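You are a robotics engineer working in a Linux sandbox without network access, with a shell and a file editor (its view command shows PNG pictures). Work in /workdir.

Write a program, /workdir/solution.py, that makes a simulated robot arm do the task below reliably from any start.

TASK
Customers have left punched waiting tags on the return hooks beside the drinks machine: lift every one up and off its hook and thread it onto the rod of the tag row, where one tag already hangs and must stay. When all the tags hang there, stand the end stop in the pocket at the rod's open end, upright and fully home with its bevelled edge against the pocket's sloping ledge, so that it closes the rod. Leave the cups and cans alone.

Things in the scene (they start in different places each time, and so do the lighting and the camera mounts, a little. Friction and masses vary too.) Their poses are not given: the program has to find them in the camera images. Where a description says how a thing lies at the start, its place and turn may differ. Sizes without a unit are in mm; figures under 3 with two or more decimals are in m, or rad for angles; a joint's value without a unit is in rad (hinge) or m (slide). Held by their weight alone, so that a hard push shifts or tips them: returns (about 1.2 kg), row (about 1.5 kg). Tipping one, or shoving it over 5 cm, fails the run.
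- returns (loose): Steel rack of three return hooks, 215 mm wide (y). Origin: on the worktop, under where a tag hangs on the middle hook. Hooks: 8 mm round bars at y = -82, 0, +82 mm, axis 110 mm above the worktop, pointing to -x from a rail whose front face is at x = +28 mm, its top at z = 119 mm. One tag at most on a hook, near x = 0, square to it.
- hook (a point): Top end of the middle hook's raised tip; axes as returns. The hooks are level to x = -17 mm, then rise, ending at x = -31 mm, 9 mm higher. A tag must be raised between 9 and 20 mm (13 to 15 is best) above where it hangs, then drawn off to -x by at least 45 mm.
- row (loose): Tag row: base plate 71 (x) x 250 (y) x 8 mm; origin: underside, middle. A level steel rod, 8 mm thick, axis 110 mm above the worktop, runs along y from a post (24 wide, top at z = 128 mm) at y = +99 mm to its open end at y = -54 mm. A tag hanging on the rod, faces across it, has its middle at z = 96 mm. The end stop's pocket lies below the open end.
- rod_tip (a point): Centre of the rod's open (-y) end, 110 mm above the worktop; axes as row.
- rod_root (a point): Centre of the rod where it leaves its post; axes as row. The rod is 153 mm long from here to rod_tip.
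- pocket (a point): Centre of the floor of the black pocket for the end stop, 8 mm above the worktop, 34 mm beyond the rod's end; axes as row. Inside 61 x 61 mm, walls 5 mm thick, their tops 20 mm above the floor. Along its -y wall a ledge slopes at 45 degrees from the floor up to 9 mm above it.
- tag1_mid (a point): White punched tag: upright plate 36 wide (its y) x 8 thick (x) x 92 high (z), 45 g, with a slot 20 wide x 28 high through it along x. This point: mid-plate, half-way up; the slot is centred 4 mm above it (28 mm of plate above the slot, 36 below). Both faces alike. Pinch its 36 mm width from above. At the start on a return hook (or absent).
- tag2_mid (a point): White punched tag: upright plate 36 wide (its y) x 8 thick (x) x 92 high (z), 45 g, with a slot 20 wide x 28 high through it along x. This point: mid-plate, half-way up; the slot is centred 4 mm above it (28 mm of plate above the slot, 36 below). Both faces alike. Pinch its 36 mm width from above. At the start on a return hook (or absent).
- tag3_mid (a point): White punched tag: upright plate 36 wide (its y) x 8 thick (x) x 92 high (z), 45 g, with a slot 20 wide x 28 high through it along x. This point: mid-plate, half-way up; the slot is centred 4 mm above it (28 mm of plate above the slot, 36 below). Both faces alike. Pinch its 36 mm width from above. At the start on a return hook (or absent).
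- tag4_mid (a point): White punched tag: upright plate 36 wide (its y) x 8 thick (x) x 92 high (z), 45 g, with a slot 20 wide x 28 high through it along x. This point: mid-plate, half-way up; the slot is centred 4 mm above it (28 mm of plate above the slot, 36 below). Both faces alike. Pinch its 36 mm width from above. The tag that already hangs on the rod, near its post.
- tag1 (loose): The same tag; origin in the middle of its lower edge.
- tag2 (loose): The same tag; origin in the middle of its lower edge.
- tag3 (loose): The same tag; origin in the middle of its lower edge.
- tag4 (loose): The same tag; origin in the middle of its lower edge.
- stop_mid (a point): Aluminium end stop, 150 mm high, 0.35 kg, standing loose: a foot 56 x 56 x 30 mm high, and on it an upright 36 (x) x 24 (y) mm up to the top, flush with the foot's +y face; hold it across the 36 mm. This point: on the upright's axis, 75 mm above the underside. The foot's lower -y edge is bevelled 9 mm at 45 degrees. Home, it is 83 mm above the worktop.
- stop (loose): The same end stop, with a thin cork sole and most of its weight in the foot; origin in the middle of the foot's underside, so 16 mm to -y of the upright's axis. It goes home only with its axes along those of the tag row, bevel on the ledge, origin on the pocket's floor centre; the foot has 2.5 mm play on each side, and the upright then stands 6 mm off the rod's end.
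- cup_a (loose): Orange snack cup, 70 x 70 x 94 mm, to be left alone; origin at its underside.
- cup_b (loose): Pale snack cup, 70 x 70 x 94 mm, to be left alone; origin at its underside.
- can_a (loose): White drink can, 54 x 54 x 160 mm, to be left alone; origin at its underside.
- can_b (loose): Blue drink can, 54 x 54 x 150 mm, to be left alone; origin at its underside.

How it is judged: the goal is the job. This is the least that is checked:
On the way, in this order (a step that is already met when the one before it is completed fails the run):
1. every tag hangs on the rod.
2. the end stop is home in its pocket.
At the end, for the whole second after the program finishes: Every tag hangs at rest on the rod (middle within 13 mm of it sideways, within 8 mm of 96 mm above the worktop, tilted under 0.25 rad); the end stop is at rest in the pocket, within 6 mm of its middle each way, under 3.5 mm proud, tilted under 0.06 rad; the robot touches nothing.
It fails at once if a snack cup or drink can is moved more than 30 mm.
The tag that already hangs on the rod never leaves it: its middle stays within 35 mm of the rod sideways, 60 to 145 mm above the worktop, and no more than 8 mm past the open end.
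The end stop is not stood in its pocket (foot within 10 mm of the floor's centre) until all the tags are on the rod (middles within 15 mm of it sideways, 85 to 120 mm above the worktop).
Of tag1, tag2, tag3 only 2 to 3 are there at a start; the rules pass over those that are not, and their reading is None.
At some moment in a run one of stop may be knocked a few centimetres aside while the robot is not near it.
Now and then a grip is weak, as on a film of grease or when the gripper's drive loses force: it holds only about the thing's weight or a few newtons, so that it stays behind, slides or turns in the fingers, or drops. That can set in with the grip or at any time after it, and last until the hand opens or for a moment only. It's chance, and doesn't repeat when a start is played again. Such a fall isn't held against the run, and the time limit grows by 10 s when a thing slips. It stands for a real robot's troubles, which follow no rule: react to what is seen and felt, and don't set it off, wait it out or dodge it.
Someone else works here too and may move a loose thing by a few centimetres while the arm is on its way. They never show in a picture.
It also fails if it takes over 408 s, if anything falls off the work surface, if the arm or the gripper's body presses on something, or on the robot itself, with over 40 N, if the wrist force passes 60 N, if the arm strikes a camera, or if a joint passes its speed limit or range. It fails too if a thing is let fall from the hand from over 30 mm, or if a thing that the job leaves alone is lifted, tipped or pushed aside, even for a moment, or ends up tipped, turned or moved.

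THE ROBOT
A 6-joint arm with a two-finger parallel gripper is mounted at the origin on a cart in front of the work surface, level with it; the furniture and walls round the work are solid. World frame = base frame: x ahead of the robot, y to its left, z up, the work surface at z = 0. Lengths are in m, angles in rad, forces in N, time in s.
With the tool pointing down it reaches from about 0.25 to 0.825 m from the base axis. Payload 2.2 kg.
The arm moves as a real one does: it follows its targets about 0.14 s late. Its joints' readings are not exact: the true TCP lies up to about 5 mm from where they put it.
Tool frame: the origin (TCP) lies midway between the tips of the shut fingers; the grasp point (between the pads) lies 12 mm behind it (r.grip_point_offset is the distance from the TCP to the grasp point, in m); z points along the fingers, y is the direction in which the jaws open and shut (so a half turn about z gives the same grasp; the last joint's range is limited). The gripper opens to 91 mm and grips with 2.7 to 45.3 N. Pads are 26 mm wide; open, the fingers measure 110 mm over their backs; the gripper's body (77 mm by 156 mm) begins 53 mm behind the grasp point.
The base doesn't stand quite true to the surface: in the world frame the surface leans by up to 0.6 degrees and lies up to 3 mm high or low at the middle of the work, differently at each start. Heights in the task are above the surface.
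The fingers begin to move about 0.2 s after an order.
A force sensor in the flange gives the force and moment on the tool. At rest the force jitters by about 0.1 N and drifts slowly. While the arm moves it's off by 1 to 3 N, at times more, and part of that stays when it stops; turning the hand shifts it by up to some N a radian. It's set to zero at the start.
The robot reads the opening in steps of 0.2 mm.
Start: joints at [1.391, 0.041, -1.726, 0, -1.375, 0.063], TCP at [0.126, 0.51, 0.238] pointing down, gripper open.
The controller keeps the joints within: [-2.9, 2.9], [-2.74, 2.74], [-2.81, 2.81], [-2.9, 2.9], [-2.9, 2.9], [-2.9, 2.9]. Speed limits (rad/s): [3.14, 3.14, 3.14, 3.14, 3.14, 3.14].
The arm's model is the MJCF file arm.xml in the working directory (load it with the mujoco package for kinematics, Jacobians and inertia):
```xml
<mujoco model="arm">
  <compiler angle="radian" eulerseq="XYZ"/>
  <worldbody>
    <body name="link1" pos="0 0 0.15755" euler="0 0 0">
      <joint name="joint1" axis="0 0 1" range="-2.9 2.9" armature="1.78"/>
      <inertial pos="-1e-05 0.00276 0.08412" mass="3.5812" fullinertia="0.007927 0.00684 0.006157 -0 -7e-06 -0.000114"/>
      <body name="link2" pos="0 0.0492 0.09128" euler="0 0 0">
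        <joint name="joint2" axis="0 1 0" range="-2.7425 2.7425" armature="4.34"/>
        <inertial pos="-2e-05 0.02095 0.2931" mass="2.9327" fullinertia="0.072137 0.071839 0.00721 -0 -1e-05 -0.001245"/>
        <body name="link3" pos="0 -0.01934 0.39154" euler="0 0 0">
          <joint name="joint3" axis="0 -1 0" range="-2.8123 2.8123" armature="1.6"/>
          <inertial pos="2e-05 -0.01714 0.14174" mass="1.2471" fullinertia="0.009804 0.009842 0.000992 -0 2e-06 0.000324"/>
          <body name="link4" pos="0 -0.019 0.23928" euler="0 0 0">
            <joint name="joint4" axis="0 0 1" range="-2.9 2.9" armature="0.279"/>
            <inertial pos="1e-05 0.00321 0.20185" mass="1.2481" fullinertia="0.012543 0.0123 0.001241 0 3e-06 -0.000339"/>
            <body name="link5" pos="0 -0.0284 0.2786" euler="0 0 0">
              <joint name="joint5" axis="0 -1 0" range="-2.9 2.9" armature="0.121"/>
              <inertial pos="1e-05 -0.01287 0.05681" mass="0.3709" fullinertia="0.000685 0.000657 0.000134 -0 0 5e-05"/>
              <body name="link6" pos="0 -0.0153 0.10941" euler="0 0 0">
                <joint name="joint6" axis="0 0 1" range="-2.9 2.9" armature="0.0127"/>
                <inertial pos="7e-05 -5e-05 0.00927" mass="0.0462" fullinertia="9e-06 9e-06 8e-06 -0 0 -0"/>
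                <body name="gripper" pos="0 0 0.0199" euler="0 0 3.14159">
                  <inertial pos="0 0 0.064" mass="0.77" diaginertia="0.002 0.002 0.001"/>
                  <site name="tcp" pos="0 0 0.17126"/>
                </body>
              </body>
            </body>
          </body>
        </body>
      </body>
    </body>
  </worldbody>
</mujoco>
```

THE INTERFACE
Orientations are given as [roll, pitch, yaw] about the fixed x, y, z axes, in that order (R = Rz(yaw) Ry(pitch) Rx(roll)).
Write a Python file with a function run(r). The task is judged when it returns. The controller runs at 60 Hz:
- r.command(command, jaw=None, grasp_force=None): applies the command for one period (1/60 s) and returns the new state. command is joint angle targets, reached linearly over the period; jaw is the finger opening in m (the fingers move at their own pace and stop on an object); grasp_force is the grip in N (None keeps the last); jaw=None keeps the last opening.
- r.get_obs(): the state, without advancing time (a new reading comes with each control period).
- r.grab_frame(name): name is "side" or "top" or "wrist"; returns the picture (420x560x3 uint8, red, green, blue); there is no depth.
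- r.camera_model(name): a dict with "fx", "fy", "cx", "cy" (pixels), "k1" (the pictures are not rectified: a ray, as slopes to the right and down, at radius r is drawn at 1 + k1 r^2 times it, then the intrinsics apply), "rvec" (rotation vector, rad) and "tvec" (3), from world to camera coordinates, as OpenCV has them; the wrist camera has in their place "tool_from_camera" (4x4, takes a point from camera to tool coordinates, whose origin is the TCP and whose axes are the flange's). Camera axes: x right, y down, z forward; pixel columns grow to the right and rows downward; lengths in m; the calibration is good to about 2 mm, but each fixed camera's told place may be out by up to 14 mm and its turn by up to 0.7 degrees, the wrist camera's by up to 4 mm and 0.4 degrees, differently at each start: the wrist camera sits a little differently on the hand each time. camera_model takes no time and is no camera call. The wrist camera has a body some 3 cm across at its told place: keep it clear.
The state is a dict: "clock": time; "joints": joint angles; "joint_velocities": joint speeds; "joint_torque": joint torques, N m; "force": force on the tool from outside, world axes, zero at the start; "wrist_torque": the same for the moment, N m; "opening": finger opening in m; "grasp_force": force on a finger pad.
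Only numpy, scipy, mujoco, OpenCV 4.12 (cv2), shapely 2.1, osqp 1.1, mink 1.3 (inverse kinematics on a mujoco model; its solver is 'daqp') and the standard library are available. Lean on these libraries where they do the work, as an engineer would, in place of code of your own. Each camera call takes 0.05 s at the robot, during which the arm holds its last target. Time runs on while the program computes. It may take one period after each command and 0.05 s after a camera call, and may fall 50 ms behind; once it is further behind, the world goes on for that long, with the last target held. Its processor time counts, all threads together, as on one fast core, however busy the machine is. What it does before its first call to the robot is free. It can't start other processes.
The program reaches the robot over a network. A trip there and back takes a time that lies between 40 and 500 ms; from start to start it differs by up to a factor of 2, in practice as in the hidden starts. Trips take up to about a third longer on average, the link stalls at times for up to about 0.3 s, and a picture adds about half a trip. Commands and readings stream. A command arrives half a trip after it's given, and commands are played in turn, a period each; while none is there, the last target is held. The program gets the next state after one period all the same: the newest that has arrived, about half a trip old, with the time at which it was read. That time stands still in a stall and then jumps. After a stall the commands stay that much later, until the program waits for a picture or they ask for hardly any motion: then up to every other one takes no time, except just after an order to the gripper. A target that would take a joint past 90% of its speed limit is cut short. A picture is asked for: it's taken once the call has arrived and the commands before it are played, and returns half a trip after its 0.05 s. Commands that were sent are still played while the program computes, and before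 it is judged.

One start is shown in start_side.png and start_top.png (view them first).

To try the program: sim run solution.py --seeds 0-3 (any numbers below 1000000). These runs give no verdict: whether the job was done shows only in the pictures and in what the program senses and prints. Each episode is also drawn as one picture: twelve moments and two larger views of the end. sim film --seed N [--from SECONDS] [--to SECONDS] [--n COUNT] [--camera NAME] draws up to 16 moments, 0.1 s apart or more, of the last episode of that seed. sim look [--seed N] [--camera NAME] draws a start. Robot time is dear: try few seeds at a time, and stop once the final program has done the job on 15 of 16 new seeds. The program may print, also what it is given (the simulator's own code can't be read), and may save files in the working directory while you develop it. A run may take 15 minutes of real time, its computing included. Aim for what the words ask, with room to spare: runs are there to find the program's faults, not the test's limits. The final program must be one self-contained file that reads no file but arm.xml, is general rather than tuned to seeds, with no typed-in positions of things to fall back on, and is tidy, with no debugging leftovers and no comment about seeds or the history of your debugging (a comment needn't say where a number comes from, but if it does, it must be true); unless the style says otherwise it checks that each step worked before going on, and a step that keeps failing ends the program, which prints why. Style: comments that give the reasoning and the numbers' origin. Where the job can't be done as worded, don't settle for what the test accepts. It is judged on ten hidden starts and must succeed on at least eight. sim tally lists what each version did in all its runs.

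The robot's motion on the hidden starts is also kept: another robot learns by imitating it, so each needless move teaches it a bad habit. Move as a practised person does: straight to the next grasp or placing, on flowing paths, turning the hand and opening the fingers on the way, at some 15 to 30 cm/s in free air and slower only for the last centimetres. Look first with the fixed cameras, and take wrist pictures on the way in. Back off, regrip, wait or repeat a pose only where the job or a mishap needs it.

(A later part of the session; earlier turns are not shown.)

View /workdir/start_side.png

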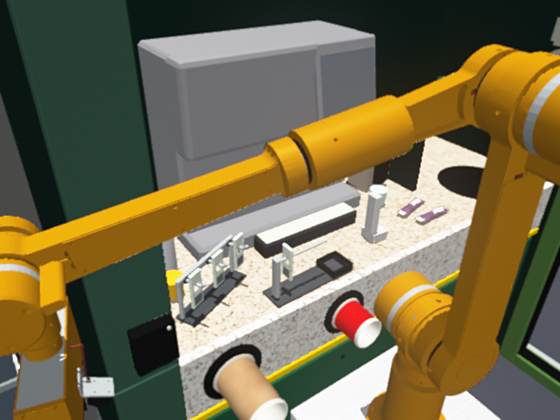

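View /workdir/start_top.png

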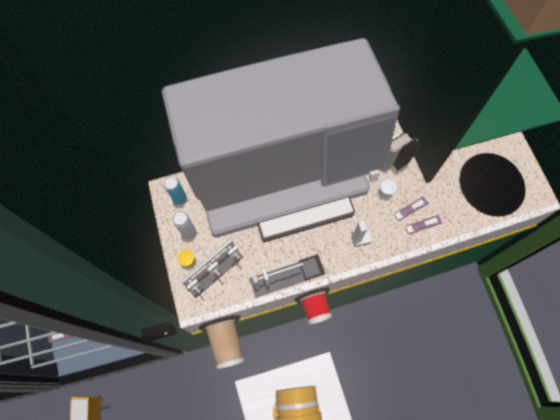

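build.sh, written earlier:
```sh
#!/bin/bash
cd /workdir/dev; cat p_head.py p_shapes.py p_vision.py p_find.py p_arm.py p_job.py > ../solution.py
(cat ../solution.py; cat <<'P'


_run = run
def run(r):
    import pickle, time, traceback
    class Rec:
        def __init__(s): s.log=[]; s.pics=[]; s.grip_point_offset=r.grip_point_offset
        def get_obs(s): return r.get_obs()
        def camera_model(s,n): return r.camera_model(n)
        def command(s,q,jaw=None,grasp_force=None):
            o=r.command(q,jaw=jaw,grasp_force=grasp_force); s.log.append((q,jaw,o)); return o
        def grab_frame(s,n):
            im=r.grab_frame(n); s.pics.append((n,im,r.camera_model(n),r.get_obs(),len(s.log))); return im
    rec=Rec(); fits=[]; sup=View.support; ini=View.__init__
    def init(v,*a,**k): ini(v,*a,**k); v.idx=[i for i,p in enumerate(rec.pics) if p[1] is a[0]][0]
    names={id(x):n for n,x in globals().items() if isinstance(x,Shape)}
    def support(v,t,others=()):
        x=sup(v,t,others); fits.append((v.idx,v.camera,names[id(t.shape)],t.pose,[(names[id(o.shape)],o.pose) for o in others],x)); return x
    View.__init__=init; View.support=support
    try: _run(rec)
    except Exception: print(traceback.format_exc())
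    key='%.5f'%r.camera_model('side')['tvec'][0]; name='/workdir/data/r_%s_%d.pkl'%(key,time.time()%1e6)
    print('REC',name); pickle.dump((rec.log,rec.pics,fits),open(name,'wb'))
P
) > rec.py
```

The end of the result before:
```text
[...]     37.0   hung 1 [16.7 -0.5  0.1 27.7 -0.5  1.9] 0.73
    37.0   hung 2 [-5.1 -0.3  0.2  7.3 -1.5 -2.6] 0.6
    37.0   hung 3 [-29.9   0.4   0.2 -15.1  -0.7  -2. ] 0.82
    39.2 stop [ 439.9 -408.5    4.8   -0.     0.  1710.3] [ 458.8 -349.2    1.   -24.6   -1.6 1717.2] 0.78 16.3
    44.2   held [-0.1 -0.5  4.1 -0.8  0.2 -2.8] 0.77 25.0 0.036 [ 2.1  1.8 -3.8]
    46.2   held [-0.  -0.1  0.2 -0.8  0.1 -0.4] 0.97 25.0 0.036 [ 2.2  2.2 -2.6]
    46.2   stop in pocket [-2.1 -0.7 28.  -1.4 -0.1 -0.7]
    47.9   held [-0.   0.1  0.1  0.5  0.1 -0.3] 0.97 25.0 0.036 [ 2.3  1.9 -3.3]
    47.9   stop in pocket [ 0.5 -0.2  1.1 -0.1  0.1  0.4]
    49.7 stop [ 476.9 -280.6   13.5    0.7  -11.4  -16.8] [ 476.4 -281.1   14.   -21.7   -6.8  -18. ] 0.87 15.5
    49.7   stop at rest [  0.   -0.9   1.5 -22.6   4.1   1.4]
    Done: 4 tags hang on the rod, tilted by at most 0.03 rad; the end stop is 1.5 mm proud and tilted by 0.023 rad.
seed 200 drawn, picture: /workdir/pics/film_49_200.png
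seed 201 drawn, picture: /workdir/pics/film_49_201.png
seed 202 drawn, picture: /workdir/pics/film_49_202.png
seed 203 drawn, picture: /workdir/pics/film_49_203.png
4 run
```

```bash
cd /workdir && dev/build.sh; wc -l solution.py dev/p_*.py; cat dev/p_job.py
```

```bash
cd /workdir && cat dev/p_head.py dev/p_shapes.py dev/p_vision.py
```

```bash
cd /workdir && cat dev/p_find.py dev/p_arm.py
```

```text
  1607 solution.py
   347 dev/p_arm.py
   186 dev/p_find.py
    99 dev/p_head.py
   697 dev/p_job.py
   100 dev/p_shapes.py
   199 dev/p_vision.py
  3235 total
# ---------------------------------------------------------------------------------------------
# Grasps
# ---------------------------------------------------------------------------------------------

TAG_JAW, WIDEST_JAW = 0.058, 0.09  # the usual opening leaves 11 mm on each side of a tag

# A way of taking hold of something: the pose to look from, the two vias down to the thing, the
# fingers' opening, the thing's pose in tool axes once gripped, its width between the fingers, and,
# if the hand is to move while they close, where to.
Grasp = namedtuple("Grasp", "hover approach jaw held width closed_at", defaults=(None,))


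def backed(tool, by):
    """The tool drawn back along its fingers."""
    return tool @ shift(z=-by)


def pinch(bar_frame, tag, roll, lean):
    """A grasp of a hanging tag, the hand rolled about the bar and leaning back along it.

    If the tag does not hang in line with the hand, one pad meets a top corner and turns it.
    """
    x, y = (inv(bar_frame) @ tag)[:2, 3]
    # A rolled hand holds the top 23 mm only, which keeps its body further from the wall.
    depth = 0.008 if abs(roll) < 0.25 else -0.005  # of the fingertips, below the top of the slot
    grip = about_y(-lean) @ shift(z=-depth) @ DOWN
    turned = hanging(bar_frame @ shift(x), roll)
    corners = apply(inv(turned) @ tag, [(0, -WIDTH / 2, 0.028), (0, WIDTH / 2, 0.028)])
    jut = np.abs(corners[:, 1]).max() - WIDTH / 2  # how far a pad has to push its corner
    if jut < 0.003:
        tool = bar_frame @ shift(x, y, BAR_RADIUS) @ about_x(roll) @ grip
        start, closed_at = tool, None
    else:
        # The corner rises as it is pushed in, by about 0.75 mm per mm on its arc round the bar. It
        # would wedge rather than slide up the pad, so the hand starts low and rises with it.
        tool = closed_at = turned @ grip
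        start = backed(tool, -0.75 * jut)
    # The hand slows down 14 mm over the tag's top, which is 28 mm above the slot.
    approach = [Via(backed(tool, depth + 0.042), BRISK, 0.3), Via(start, GENTLE)]
    jaw = np.clip(WIDTH + 2 * (jut + 0.005), TAG_JAW, WIDEST_JAW)
    return Grasp(backed(tool, depth + 0.08), approach, jaw, inv(grip), WIDTH, closed_at)


def scoop(tag, along, lean, spin=np.pi):
    """A grasp of a lying tag at a point along it, the hand leaning towards the tag's top end.

    With the default spin the camera is on the side of the tag's bottom end, and so sees its face.
    """
    # The fingers' lower corners, 13 mm off the tool's axis, stop 1.5 mm over the worktop.
    grip = (shift(0.0025 - 0.013 * abs(np.sin(lean)), 0, along)
            @ about_y(lean - np.pi / 2) @ about_z(spin) @ DOWN)
    tool = tag @ grip
    approach = [Via(shift(z=0.025) @ tool, BRISK, 0.3), Via(tool, SLOW)]
    return Grasp(shift(z=0.15) @ tool, approach, WIDTH + 0.014, inv(grip), WIDTH)


def clasp(stop, quarters, lean, pull):
    """A grasp of the stop's upright, the hand turned by quarter turns and leaning about its jaws.

    An odd number of turns takes it across the 36 mm. The hand comes from pull nearer the robot.
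    """
    # Across the 24 mm one finger ends up over the rod, so it comes down less far.
    width, depth = (WIDTH, 0.045) if quarters % 2 else (0.024, 0.036)
    # The upright's axis is 16 mm off the foot's; the hand leans about a point 15 mm up the pads.
    grip = (shift(0, 0.016, 0.15 - depth + 0.015) @ about_z(quarters * np.pi / 2)
            @ about_y(lean) @ shift(z=-0.015) @ DOWN)
    tool = stop @ grip
    approach = [Via(backed(tool, depth + 0.012), BRISK, 0.3), Via(tool, GENTLE)]
    return Grasp(shift(-pull) @ backed(tool, 0.095), approach, width + 0.03, inv(grip), width)


# ---------------------------------------------------------------------------------------------
# The job
# ---------------------------------------------------------------------------------------------

TAG_FORCE, STOP_FORCE = 15, 25  # N: some 30 and 7 times their weights
GUARD = 7  # N: over twice the force sensor's usual error on the move
TRAVEL_Z = 0.19  # fingertips 3 cm over the tallest things, the cans and the stop
TAG_CARRY_Z = 0.158  # lower edge of a carried tag: 16 mm over the tops of hanging ones
STOP_CARRY_Z = 0.143  # underside of the carried stop: 2 cm over the empty rack
POCKET = shift(0, -0.088, 0.008)  # in the row's frame: 34 mm beyond the rod's end at y = -54 mm
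POST_Y = 0.099
ENTRY_Y = -0.078  # a tag comes down here, its face 20 mm short of the rod's end
# Tags go 23 mm apart, so the fingers miss the one before. The first leaves the camera, 96 mm ahead
# of the fingers, over the row's own plate and so off the wall; the last is 22 mm from the end.
FIRST_Y, PITCH_Y, LAST_Y = 0.018, 0.023, -0.032
SLOT_MIDDLE = 0.014  # below the top of the slot
ASKEW = 0.17  # a tag tilted more than this is straightened; at 0.25 it no longer counts as hanging
NUDGED, FALLEN = 0.1, 0.16  # how far to search for a thing that was moved, or that was dropped
TRIES = 5  # a dropped tag may use three: lose it, turn it round, pick it up


def drawn_in(tool, by):
    """The tool drawn away from the machine or the wall, whichever is nearer."""
    x, y = tool[:2, 3]
    return (shift(x=-by) if BACK_X - x < WALL_Y - y else shift(y=-by)) @ tool


def raised(tag, x=0.0, y=0.0):
    """A tag's pose lifted to the carrying height, and moved sideways."""
    lowest = apply(tag, grid((-0.004, 0.004), (-WIDTH / 2, WIDTH / 2), [-0.064]))[:, 2].min()
    return shift(x, y, TAG_CARRY_Z - lowest) @ tag


def least_first(*choices):
    """Every combination of some angles, those that turn the hand least first."""
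    return sorted(product(*choices), key=lambda angles: np.abs(angles).sum())


def show(T):  # DEV
    return np.array2string(np.r_[T[:3, 3], cv2.Rodrigues(T[:3, :3])[0].ravel()] * 1000, precision=1, suppress_small=True)  # DEV
# DEV
# DEV
class Job:
    def __init__(self, r):
        self.kinematics = Kinematics()
        self.arm = Arm(r, self.kinematics)
        top, side = (fixed_view(r.grab_frame(name), r.camera_model(name)) for name in ("top", "side"))
        self.wrist = r.camera_model("wrist")
        self.mount = calibrate_wrist(r.grab_frame("wrist"), self.wrist, self.arm.state["opening"])

        fits = find_things(top, side)
        for name, fit in zip(("rack", "row", "end stop"), fits):
            if fit.support < 0.35:  # in view they give 0.55 and more
                raise Failure(f"the top camera does not show the {name}")
        self.rack, self.row, self.stop = (fit.pose for fit in fits)
        self.top_error = None  # how far the top camera misplaces things, once that is known

        # Tags on hooks, in the rack's frame. Every hook counts as taken until the wrist camera has
        # seen it empty, but the one that looks emptiest from above is not gone to first.
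        self.waiting = {hook: hanging(inv(self.rack) @ self.hook_frame(hook)) for hook in HOOKS}
        moves = grid(either_side(0.009, 0.003), either_side(0.003, 0.003), [0])
        self.doubtful = min(HOOKS, key=lambda hook: top.scan(
            Thing(TAG, self.rack @ self.waiting[hook]), moves, 1, [Thing(RACK, self.rack)]).max())
        self.last_hook = None  # where the latest tag came from

        # Tags on the rod, in the row's frame. The one near the post is too small in the top picture,
        # so the wrist camera seeks it on the rod's last third.
        self.hung = [hanging(inv(self.row) @ self.rod_frame(POST_Y - 0.03))]

        # The vias that lead out of where the hand now is: at first, round the wall's corner.
        corner = pose((FRONT_X - 0.11, WALL_Y - 0.11, TRAVEL_Z + 0.03), (0, 0, 0.4)) @ DOWN
        self.way_out = [Via(corner, FAST, 1.2)]

    def log(self, *a):  # DEV
        print("%.1f" % self.arm.state["clock"], *a)  # DEV
# DEV
    # --- Where things are -------------------------------------------------------------------

    def hook_frame(self, hook):
        """On a hook's axis where its tag hangs, x towards the rail."""
        return self.rack @ shift(0, hook * MM, BAR_Z)

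    def rod_frame(self, y):
        """On the rod's axis, x towards the post."""
        return self.row @ shift(0, y, BAR_Z) @ about_z(np.pi / 2)

    def along_rod(self, T):
        return (inv(self.row) @ T)[1, 3]

    def next_y(self):
        """Where on the rod the next tag is to hang."""
        return np.clip(min(T[1, 3] for T in self.hung) - PITCH_Y, LAST_Y, FIRST_Y)

    def on_worktop(self, T):
        """The place under a pose. The worktop leans, so its height is the nearer fixture's."""
        nearer = min(self.rack, self.row, key=lambda fixture: distance(fixture, T))
        return shift(*T[:2, 3], nearer[2, 3])

    def rack_things(self, without=None):
        tags = (self.rack @ T for hook, T in self.waiting.items() if hook != without)
        return [Thing(RACK, self.rack), *(Thing(TAG, T) for T in tags)]

    def row_things(self, without=None):
        tags = (self.row @ T for i, T in enumerate(self.hung) if i != without)
        return [Thing(ROW, self.row), *(Thing(TAG, T) for T in tags)]

    def all_things(self):
        return [*self.rack_things(), *self.row_things(), Thing(STOP, self.stop)]

    # --- Looking ----------------------------------------------------------------------------

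    def look(self, near=()):
        """A wrist view and what the hand hides in it. Also measures how the held thing sits.

        near names the things right beside the held one, which make the view a close-up.
        """
        arm = self.arm
        picture, tool = arm.picture()
        view = View(picture, self.wrist, tool @ self.mount, last_row=350)  # the body fills the rest
        hand = fingers(tool, arm.state["opening"])
        if arm.held:
            shape, T = arm.held
            fit = find_held(view, tool, Thing(shape, tool @ T), [*hand, *near], close_up=bool(near))
            self.log("  held", show(inv(arm.held.pose) @ inv(tool) @ fit.pose), round(fit.support, 2), round(arm.state["grasp_force"], 1), round(arm.state["opening"], 4), np.round(arm.state["force"], 1))  # DEV
            if fit.support > PLAUSIBLE:
                arm.held = Thing(shape, inv(tool) @ fit.pose)
            hand.append(Thing(shape, tool @ arm.held.pose))
        return view, hand

    def look_closely(self):
        """The pose of the held thing down at the row. If the row has gone, the hand backs out."""
        view, hand = self.look(self.row_things())
        try:
            self.see_row(view, hand, close_up=True)
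        except Mishap:
            self.arm.retrace()
            raise
        return hand[-1].pose

    def look_down_on(self, T):
        """Look at a place with the hand upright and high, for a view some 0.5 m across."""
        self.way_out = self.way_out or self.rising()
        yaw = to_coordinates(self.arm.tool)[3]
        self.travel(self.with_room(to_pose((*T[:2, 3], TRAVEL_Z + 0.04, yaw, 0, 0))), TAG_JAW)
        return self.look()

    def sight(self, view, name, thing, others, close_up=False):
        """The pose of the rack or the row, which somebody may have moved by some centimetres.

        A close-up follows a look of a moment before and shows less, so it only adjusts that one.
        """
        fit = settle(view, thing, JUST_SEEN if close_up else STANDING, others)
        if fit.support < (0.5 if close_up else 0.8):
            fit = best_of([fit, find_standing(view, thing, others, NUDGED, 0.4, 0.08)])
        self.log(name, show(fit.pose), round(fit.support, 2))  # DEV
        if fit.support < PLAUSIBLE:
            raise Mishap(f"the wrist camera does not show the {name}")
        return fit.pose

    def see_rack(self, view, hand):
        """Update the rack's pose and which of the hooks in view hold a tag."""
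        before = self.rack
        self.rack = self.sight(view, "rack", Thing(RACK, before), hand + self.rack_things()[1:])
        if self.top_error is None:
            self.top_error = pose(self.rack[:3, 3] - before[:3, 3])
            self.row, self.stop = self.top_error @ self.row, self.top_error @ self.stop
        for hook in HOOKS:
            frame = self.hook_frame(hook)
            x, _, z = apply(view.from_world, frame[:3, 3])
            if abs(x) < 0.55 * z:  # well inside the picture, whose edge is at a slope of 0.75
                fit = find_hanging(view, frame, [*hand, Thing(RACK, self.rack)], 0.02)
                self.log("  hook", hook, show(inv(hanging(frame)) @ fit.pose), round(fit.support, 2))  # DEV
                self.waiting.pop(hook, None)
                if fit.support > 0.44:  # midway: empty hooks give up to 0.3, tags 0.58 and more
                    self.waiting[hook] = inv(self.rack) @ fit.pose
                if hook == self.doubtful:
                    self.doubtful = None

    def see_row(self, view, hand, close_up=False):
        row, *tags = self.row_things()
        self.row = self.sight(view, "row", row, hand + tags, close_up)

    def see_hung(self, view, hand):
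        """Update the tags on the rod that are in view; returns how well each shows."""
        supports = []
        for i, T in enumerate(self.hung):
            others = hand + self.row_things(without=i)
            fit = find_hanging(view, self.rod_frame(T[1, 3]), others, PITCH_Y / 2 if i else 0.022)
            self.log("  hung", i, show(inv(hanging(self.rod_frame(0))) @ fit.pose), round(fit.support, 2))  # DEV
            if fit.support > CONVINCING:
                self.hung[i] = inv(self.row) @ fit.pose
            supports.append(fit.support)
        return supports

    def see_stop(self, view, hand, span=NUDGED):
        """Find the stop, which may have been knocked aside and turned, or be in the pocket."""
        home, others = self.row @ POCKET, hand + self.rack_things() + self.row_things()
        fit = find_stop(view, self.on_worktop(self.stop) @ about_z(yaw_of(self.stop)), others, span)
        if distance(self.stop, home) < 0.06:
            fit = best_of([fit, find_in_pocket(view, home, others)])
        self.log("stop", show(self.stop), show(fit.pose), round(fit.support, 2), round(fit.evidence, 1))  # DEV
        # Any square corner resembles its foot. True sightings give at least 0.7 and about 13.
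        if fit.support < 0.6 or fit.evidence < 10:
            self.arm.lost = Thing(STOP, self.stop)
            raise Mishap("the wrist camera does not show the end stop standing")
        self.stop = fit.pose

    # --- Getting about ----------------------------------------------------------------------

    def gap(self, poses, opening=WIDTH, things=()):
        return self.kinematics.clearance(poses, opening, things)

    def grasp_gap(self, grasp, things):
        near, at = (via.pose for via in grasp.approach)
        descent = [between(grasp.hover, near, share) for share in np.linspace(0, 1, 4)]
< truncated lines 295-417 >
...     over, vias, slant = self.plan_threading(y)
        if angle_between(over, arm.tool) > 0.2:  # it has turned in the fingers: right it up here
            vias = [Via(over, BRISK, 0.4), *vias]
        arm.move(*vias, Via(self.letting_go(y, slant), SLOW), guard=GUARD)

        rod = inv(self.look_closely()) @ self.rod_frame(y)
        self.log("  rod in tag", show(rod), "slant", slant)  # DEV
        aside, up = (rod[:3, 3] - rod[:3, 0] * rod[0, 3] / rod[0, 0])[1:]  # where it meets the plate
        if not (abs(aside) < 0.009 and -0.027 < up < 0.002):  # the slot is 20 x 28 mm
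            arm.retrace()
            raise Mishap("the rod is not through the tag's slot")
        # A tag let go 2 mm off centre can swing, slide into a corner of its slot and stay askew.
        aside, high = (inv(self.rod_frame(y)) @ arm.tool @ arm.held.pose)[1:3, 3] - (0, BAR_RADIUS)
        self.log("  error", round(aside * 1000, 1), round(high * 1000, 1))  # DEV
        if abs(aside) > 0.001 or high > 0.004:
            arm.move(Via(self.letting_go(y, slant), SLOW))
            arm.wait(0.15)  # the arm's lag
        self.let_hang(y)

    def let_hang(self, y):
        self.hung.append(hanging(inv(self.row) @ self.rod_frame(y)))
        self.arm.release(WIDTH + 0.01)  # a narrow gap, so that the fingers check any swing
        self.way_out = self.rising()

    def move_tag(self):
        if self.arm.lost:
            self.recover_tag()
        elif self.waiting and not self.arm.held:
            # From right to left, because a rolled hand needs its right side free.
            self.unhook(min(self.waiting, key=lambda hook: (hook == self.doubtful, hook)))
        if self.arm.held:
            self.thread()

    def check_row(self):
        """Look at the tags on the way up from the last one. One that is askew counts as lost."""
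        if self.arm.lost:
            self.move_tag()
        last = self.rod_frame(min(T[1, 3] for T in self.hung))
        del self.way_out[1:]  # the rest of the way up is the way to the look
        self.travel(self.with_room(at_height(last, TRAVEL_Z) @ DOWN))
        view, hand = self.look()
        self.see_row(view, hand)
        for i, support in enumerate(self.see_hung(view, hand)):
            unseen = i > 0 and support < PLAUSIBLE  # the tag by the post may be outside the picture
            if unseen or (support > CONVINCING and tilt_of(self.hung[i]) > ASKEW):
                self.arm.lost = Thing(TAG, self.row @ self.hung.pop(i))
                raise Mishap("a tag does not hang as it should")

    # --- Tags that got away -----------------------------------------------------------------

    def recover_tag(self):
        """Find a tag that has slipped from the fingers: on its hook, on the rod or lying."""
        T, hook = self.arm.lost.pose, self.last_hook
        if distance(T, self.hook_frame(hook)) < 0.1:  # it is only missed once the hand has moved on
            self.way_out = self.way_out or self.rising()
            self.waiting[hook] = hanging(inv(self.rack) @ self.hook_frame(hook))
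            self.unhook(hook)
            if self.arm.held:
                return

        view, hand = self.look_down_on(T)
        frame = self.rod_frame(self.along_rod(T))
        if distance(T, frame) < 0.03 and ENTRY_Y < self.along_rod(T) < POST_Y:
            self.see_row(view, hand)
            fit = find_hanging(view, frame, hand + self.row_things(), 0.04)
            self.log("on rod?", show(inv(self.rod_frame(0)) @ fit.pose), fit.support)  # DEV
            nearest = min(abs(other[1, 3] - self.along_rod(fit.pose)) for other in self.hung)
            if fit.support > CONVINCING and nearest > 0.006:  # any nearer, it is one already counted
                self.rehang(fit.pose)
                return
        self.pick_up(self.see_lying(view, FALLEN))

    def rehang(self, tag):
        """Take charge of a tag found on the rod: straighten it and slide it on, where needed."""
        arm, y = self.arm, self.along_rod(tag)
        here, short = self.rod_frame(y), y < self.next_y() - 0.005
        if tilt_of(tag) < ASKEW and not short:
            self.hung.append(inv(self.row) @ tag)
            arm.lost = None
            return
        grasp = roomiest((pinch(here, tag, 0, lean) for lean in (0, 0.1, 0.2, 0.3)),
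                         lambda grasp: self.grasp_gap(grasp, self.row_things()), "reach a tag on the rod")
        self.travel(grasp.hover, grasp.jaw)
        self.take_hold(grasp, TAG, TAG_FORCE)
        if short:
            y = self.next_y()
            slide = (T @ shift(z=0.008) @ inv(grasp.held) for T in (here, self.rod_frame(y)))
            arm.move(*(Via(T, SLOW, 0.2) for T in slide), Via(self.letting_go(y), SLOW), guard=GUARD)
            arm.wait(0.15)  # the arm's lag
        self.let_hang(y)

    def see_lying(self, view, span):
        """The pose of the lost tag on the worktop."""
        T = self.arm.lost.pose
        fit = find_lying(view, self.on_worktop(T), span)
        self.log("lying", show(fit.pose), fit.support)  # DEV
        if fit.support < CONVINCING:
            # The next look is from over the middle of the worktop, further the way it was carried.
            y = T[1, 3] + np.copysign(FALLEN / 2, self.row[1, 3] - self.rack[1, 3])
            self.arm.lost = Thing(TAG, shift(FRONT_X + 0.1, min(y, WALL_Y - 0.1)))
            raise Mishap("the dropped tag is not in sight")
        self.arm.lost = Thing(TAG, fit.pose)
        return fit.pose

    def plan_picking_up(self, tag):
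        """A grasp of a lying tag, and None or else where to lay it down again.

        To be threaded it is taken by its top end, the hand leaning towards that end: the rest of
        the quarter turn is then how far the hand must lean at the rod. If there is no room for
        that, it is first laid down near the front edge, its top end towards the robot.
        """
        things = self.all_things()
        top, middle, bottom = 0.008, -0.018, -0.05  # places along the tag, from the top of its slot

        def choose(options):
            return roomiest((scoop(tag, along, lean, spin) for lean, along, spin in options),
                            lambda grasp: self.grasp_gap(grasp, things), "pick up the dropped tag")

        try:
            return choose(product((0.75, 0.6, 0.45), [top], [np.pi])), None
        except NoRoom:
            grasp = choose(product((0, 0.2, -0.2, 0.4, -0.4, 0.7), (middle, top, bottom), (np.pi, 0)))

        def gap(place):
            """Room to lay it there and take it again; fingers at its bottom stand in for that end."""
            ends = (scoop(place, along, 0.6).approach[-1].pose for along in (top, bottom))
            return min(self.gap([T], grasp.jaw, things) for T in (place @ inv(grasp.held), *ends))

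        spots = grid(FRONT_X + np.array([0.022, 0.055, 0.09]), tag[1, 3] + either_side(0.32, 0.04))
        places = [lying(shift(*spot, self.row[2, 3]) @ about_z(np.pi + turn))
                  for spot, turn in product(spots, (0, 0.5, -0.5))]
        places.sort(key=lambda T: distance(T, tag))
        return grasp, roomiest(places, gap, "lay the dropped tag down again")

    def pick_up(self, tag):
        """Take a lying tag, ready for threading, or turn it so that the next try can."""
        arm, guard = self.arm, 3 * GUARD  # the fingertips may touch the worktop
        grasp, _ = self.plan_picking_up(tag)
        self.travel(grasp.hover, grasp.jaw)
        grasp, place = self.plan_picking_up(self.see_lying(self.look()[0], 0.03))
        self.take_hold(grasp, TAG, TAG_FORCE, guard)
        clear = grasp.approach[0].pose
        self.way_out = [Via(clear, GENTLE, 0.4), Via(at_height(clear, TRAVEL_Z + 0.04), BRISK)]
        if place is not None:
            down = shift(z=0.003) @ place @ inv(grasp.held)
            self.travel(at_height(down, TRAVEL_Z))
            arm.move(Via(shift(z=0.025) @ down, BRISK, 0.3), Via(down, SLOW), guard=guard)
            arm.release(grasp.jaw)
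            arm.lost = Thing(TAG, place)
            self.way_out = [Via(at_height(down, TRAVEL_Z), BRISK)]
            raise Mishap("the dropped tag had to be turned round first")

    # --- The end stop -----------------------------------------------------------------------

    def plan_stop(self):
        """A grasp of the stop that also suits the pocket, and the via that lifts it.

        Under the machine's panel the hand must lean away. It can only lean about the axis of its
        jaws, so as a last resort it takes the upright across the 24 mm rather than the 36.
        """
        home, things = self.row @ POCKET, self.rack_things() + self.row_things()

        def option(quarters, lean, pull):
            grasp = clasp(self.stop, quarters, lean, pull / 2)
            tool = grasp.approach[-1].pose
            # It leaves the way it came, and by pull towards the robot.
            up = shift(-pull) @ backed(tool, (STOP_CARRY_Z - self.stop[2, 3]) / -tool[2, 2])
            return grasp, Via(up, BRISK, 0.5)

        def turning(quarters):
            grasp = clasp(self.stop, quarters, 0, 0)
            stages = self.arm.tool, grasp.hover, home @ inv(grasp.held)
            return np.abs(np.diff([to_coordinates(T)[3] for T in stages])).sum()

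        def effort(choice):
            """In radians of the hand's turning; the weights only rank what is worse than that."""
            quarters, lean, pull = choice
            narrow = quarters % 2 == 0
            hidden = quarters == 1 and lean > 0  # the tags would hide the foot from the camera
            slope = abs(self.stop[2, int(narrow)])  # of the jaws' axis, if the stop stands tilted
            return turns[quarters] + 10 * abs(lean) + 20 * pull + 20 * (narrow or hidden) + 150 * slope

        def gap(plan):
            grasp, up = plan
            tool, placed = grasp.approach[-1].pose, home @ inv(grasp.held)
            lifting = [between(tool, up.pose, share) for share in np.linspace(0.2, 1, 5)]
            return min(self.grasp_gap(grasp, things),
                       self.kinematics.clearance(lifting, grasp.width, things, carried=grasp.held),
                       self.gap([backed(placed, 0.05), placed], grasp.width + 0.01, things))

        turns = [turning(quarters) for quarters in range(4)]
        choices = sorted(product(range(4), either_side(0.6, 0.2), (0, 0.04, 0.08)), key=effort)
        return roomiest((option(*choice) for choice in choices), gap, "pick up the end stop")

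    def take_stop(self):
        grasp, up = self.plan_stop()
        self.travel(grasp.hover, grasp.jaw)
        if not self.arm.lost:  # otherwise it has just been looked for, and found
            self.see_stop(*self.look())
            grasp, up = self.plan_stop()
        self.take_hold(grasp, STOP, STOP_FORCE)
        self.way_out = [up]

    def seat_stop(self):
        """Carry the held stop to the pocket, line it up just over the rim and lower it home."""
        arm = self.arm

        def over_pocket(x=0.0, y=0.0, z=0.0):
            return self.row @ POCKET @ shift(x, y, z) @ inv(arm.held.pose)

        # With the camera behind it the stop would hide the row, so then the look is from beside it.
        inward = np.sign(FRONT_X + 0.1 - self.row[0, 3])
        behind = inv(arm.held.pose)[1, 0] < -0.5
        offsets = (0.055 * inward, -0.055, -0.08) if behind else (0, -0.02, -0.04, -0.06, -0.09)
        self.travel(roomiest((over_pocket(x, -0.03, STOP_CARRY_Z - POCKET[2, 3]) for x in offsets),
                             lambda T: self.gap([T]), "bring the end stop to the row"))
        self.see_row(*self.look())
        # It passes the rod's end 20 mm off and stops 8 mm over the rim, which is 20 mm high.
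        arm.move(Via(self.with_room(over_pocket(0, -0.014, 0.09)), BRISK, 0.4),
                 Via(over_pocket(0, -0.001, 0.028), GENTLE), guard=GUARD)
        self.stop = self.look_closely()
        self.log("  stop in pocket", show(inv(self.row @ POCKET) @ self.stop))  # DEV
        # It is centred before it reaches the rim. Setting it down takes 3.4 N off the wrist.
        arm.move(Via(over_pocket(z=0.024), 0.03, 0.2), Via(over_pocket(z=0.001), 0.04), guard=GUARD + 3.4)
        self.stop = self.look_closely()
        self.log("  stop in pocket", show(inv(self.row @ POCKET) @ self.stop))  # DEV
        if not self.stop_within(0.007, 0.15):  # deep enough in the pocket to settle by itself
            arm.retrace()
            raise Mishap("the end stop did not go into its pocket")

        arm.release(arm.jaw + 0.01)
        arm.move(self.rising()[0], Via(self.with_room(backed(arm.tool, 0.08)), BRISK))
        arm.lost = Thing(STOP, self.stop)  # until it is seen to be home
        view, hand = self.look()
        self.see_row(view, [*hand, arm.lost], close_up=True)
        self.see_stop(view, hand)
        self.log("  stop at rest", show(inv(self.row @ POCKET) @ self.stop))  # DEV

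    def stop_within(self, proud, tilt):
        """Whether the stop is in its pocket the right way round, at most so proud and so tilted."""
        T = inv(self.row @ POCKET) @ self.stop
        return (np.abs(T[:2, 3]).max() < 0.006 and abs(yaw_of(T)) < 0.3
                and T[2, 3] < proud and tilt_of(T) < tilt)

    def place_stop(self):
        arm, home = self.arm, (0.0035, 0.06)  # the task's limits for proud and tilt
        if arm.lost:
            T = arm.lost.pose
            self.stop = self.on_worktop(T) @ about_z(yaw_of(T))
            self.see_stop(*self.look_down_on(T), FALLEN)
            if self.stop_within(*home):
                return
        if not arm.held:
            self.take_stop()
        self.seat_stop()
        if not self.stop_within(*home):
            raise Mishap("the end stop is not fully home")

    # --- The whole --------------------------------------------------------------------------

    def run(self):
        while self.waiting:
            keep_trying("move a tag to the rod", self.move_tag)
        if len(self.hung) < 3:
            raise Failure("found fewer tags on the hooks than the two there must be")
        keep_trying("get the tags to hang straight", self.check_row)
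        keep_trying("stand the end stop in its pocket", self.place_stop)
        stop = inv(self.row @ POCKET) @ self.stop
        print(f"Done: {len(self.hung)} tags hang on the rod, tilted by at most "
              f"{max(map(tilt_of, self.hung)):.2f} rad; the end stop is {stop[2, 3] / MM:.1f} mm "
              f"proud and tilted by {tilt_of(stop):.3f} rad.")


def keep_trying(what, step):
    """Repeat a step after each mishap. A step starts from whatever state the last try left."""
    for _ in range(TRIES):
        try:
            step()
            return
        except Mishap as mishap:
            print(f"While trying to {what}: {mishap}")
    raise Failure(f"could not {what} in {TRIES} tries")


def run(r):
    try:
        Job(r).run()
    except Failure as why:
        print("Stopped:", why)
```

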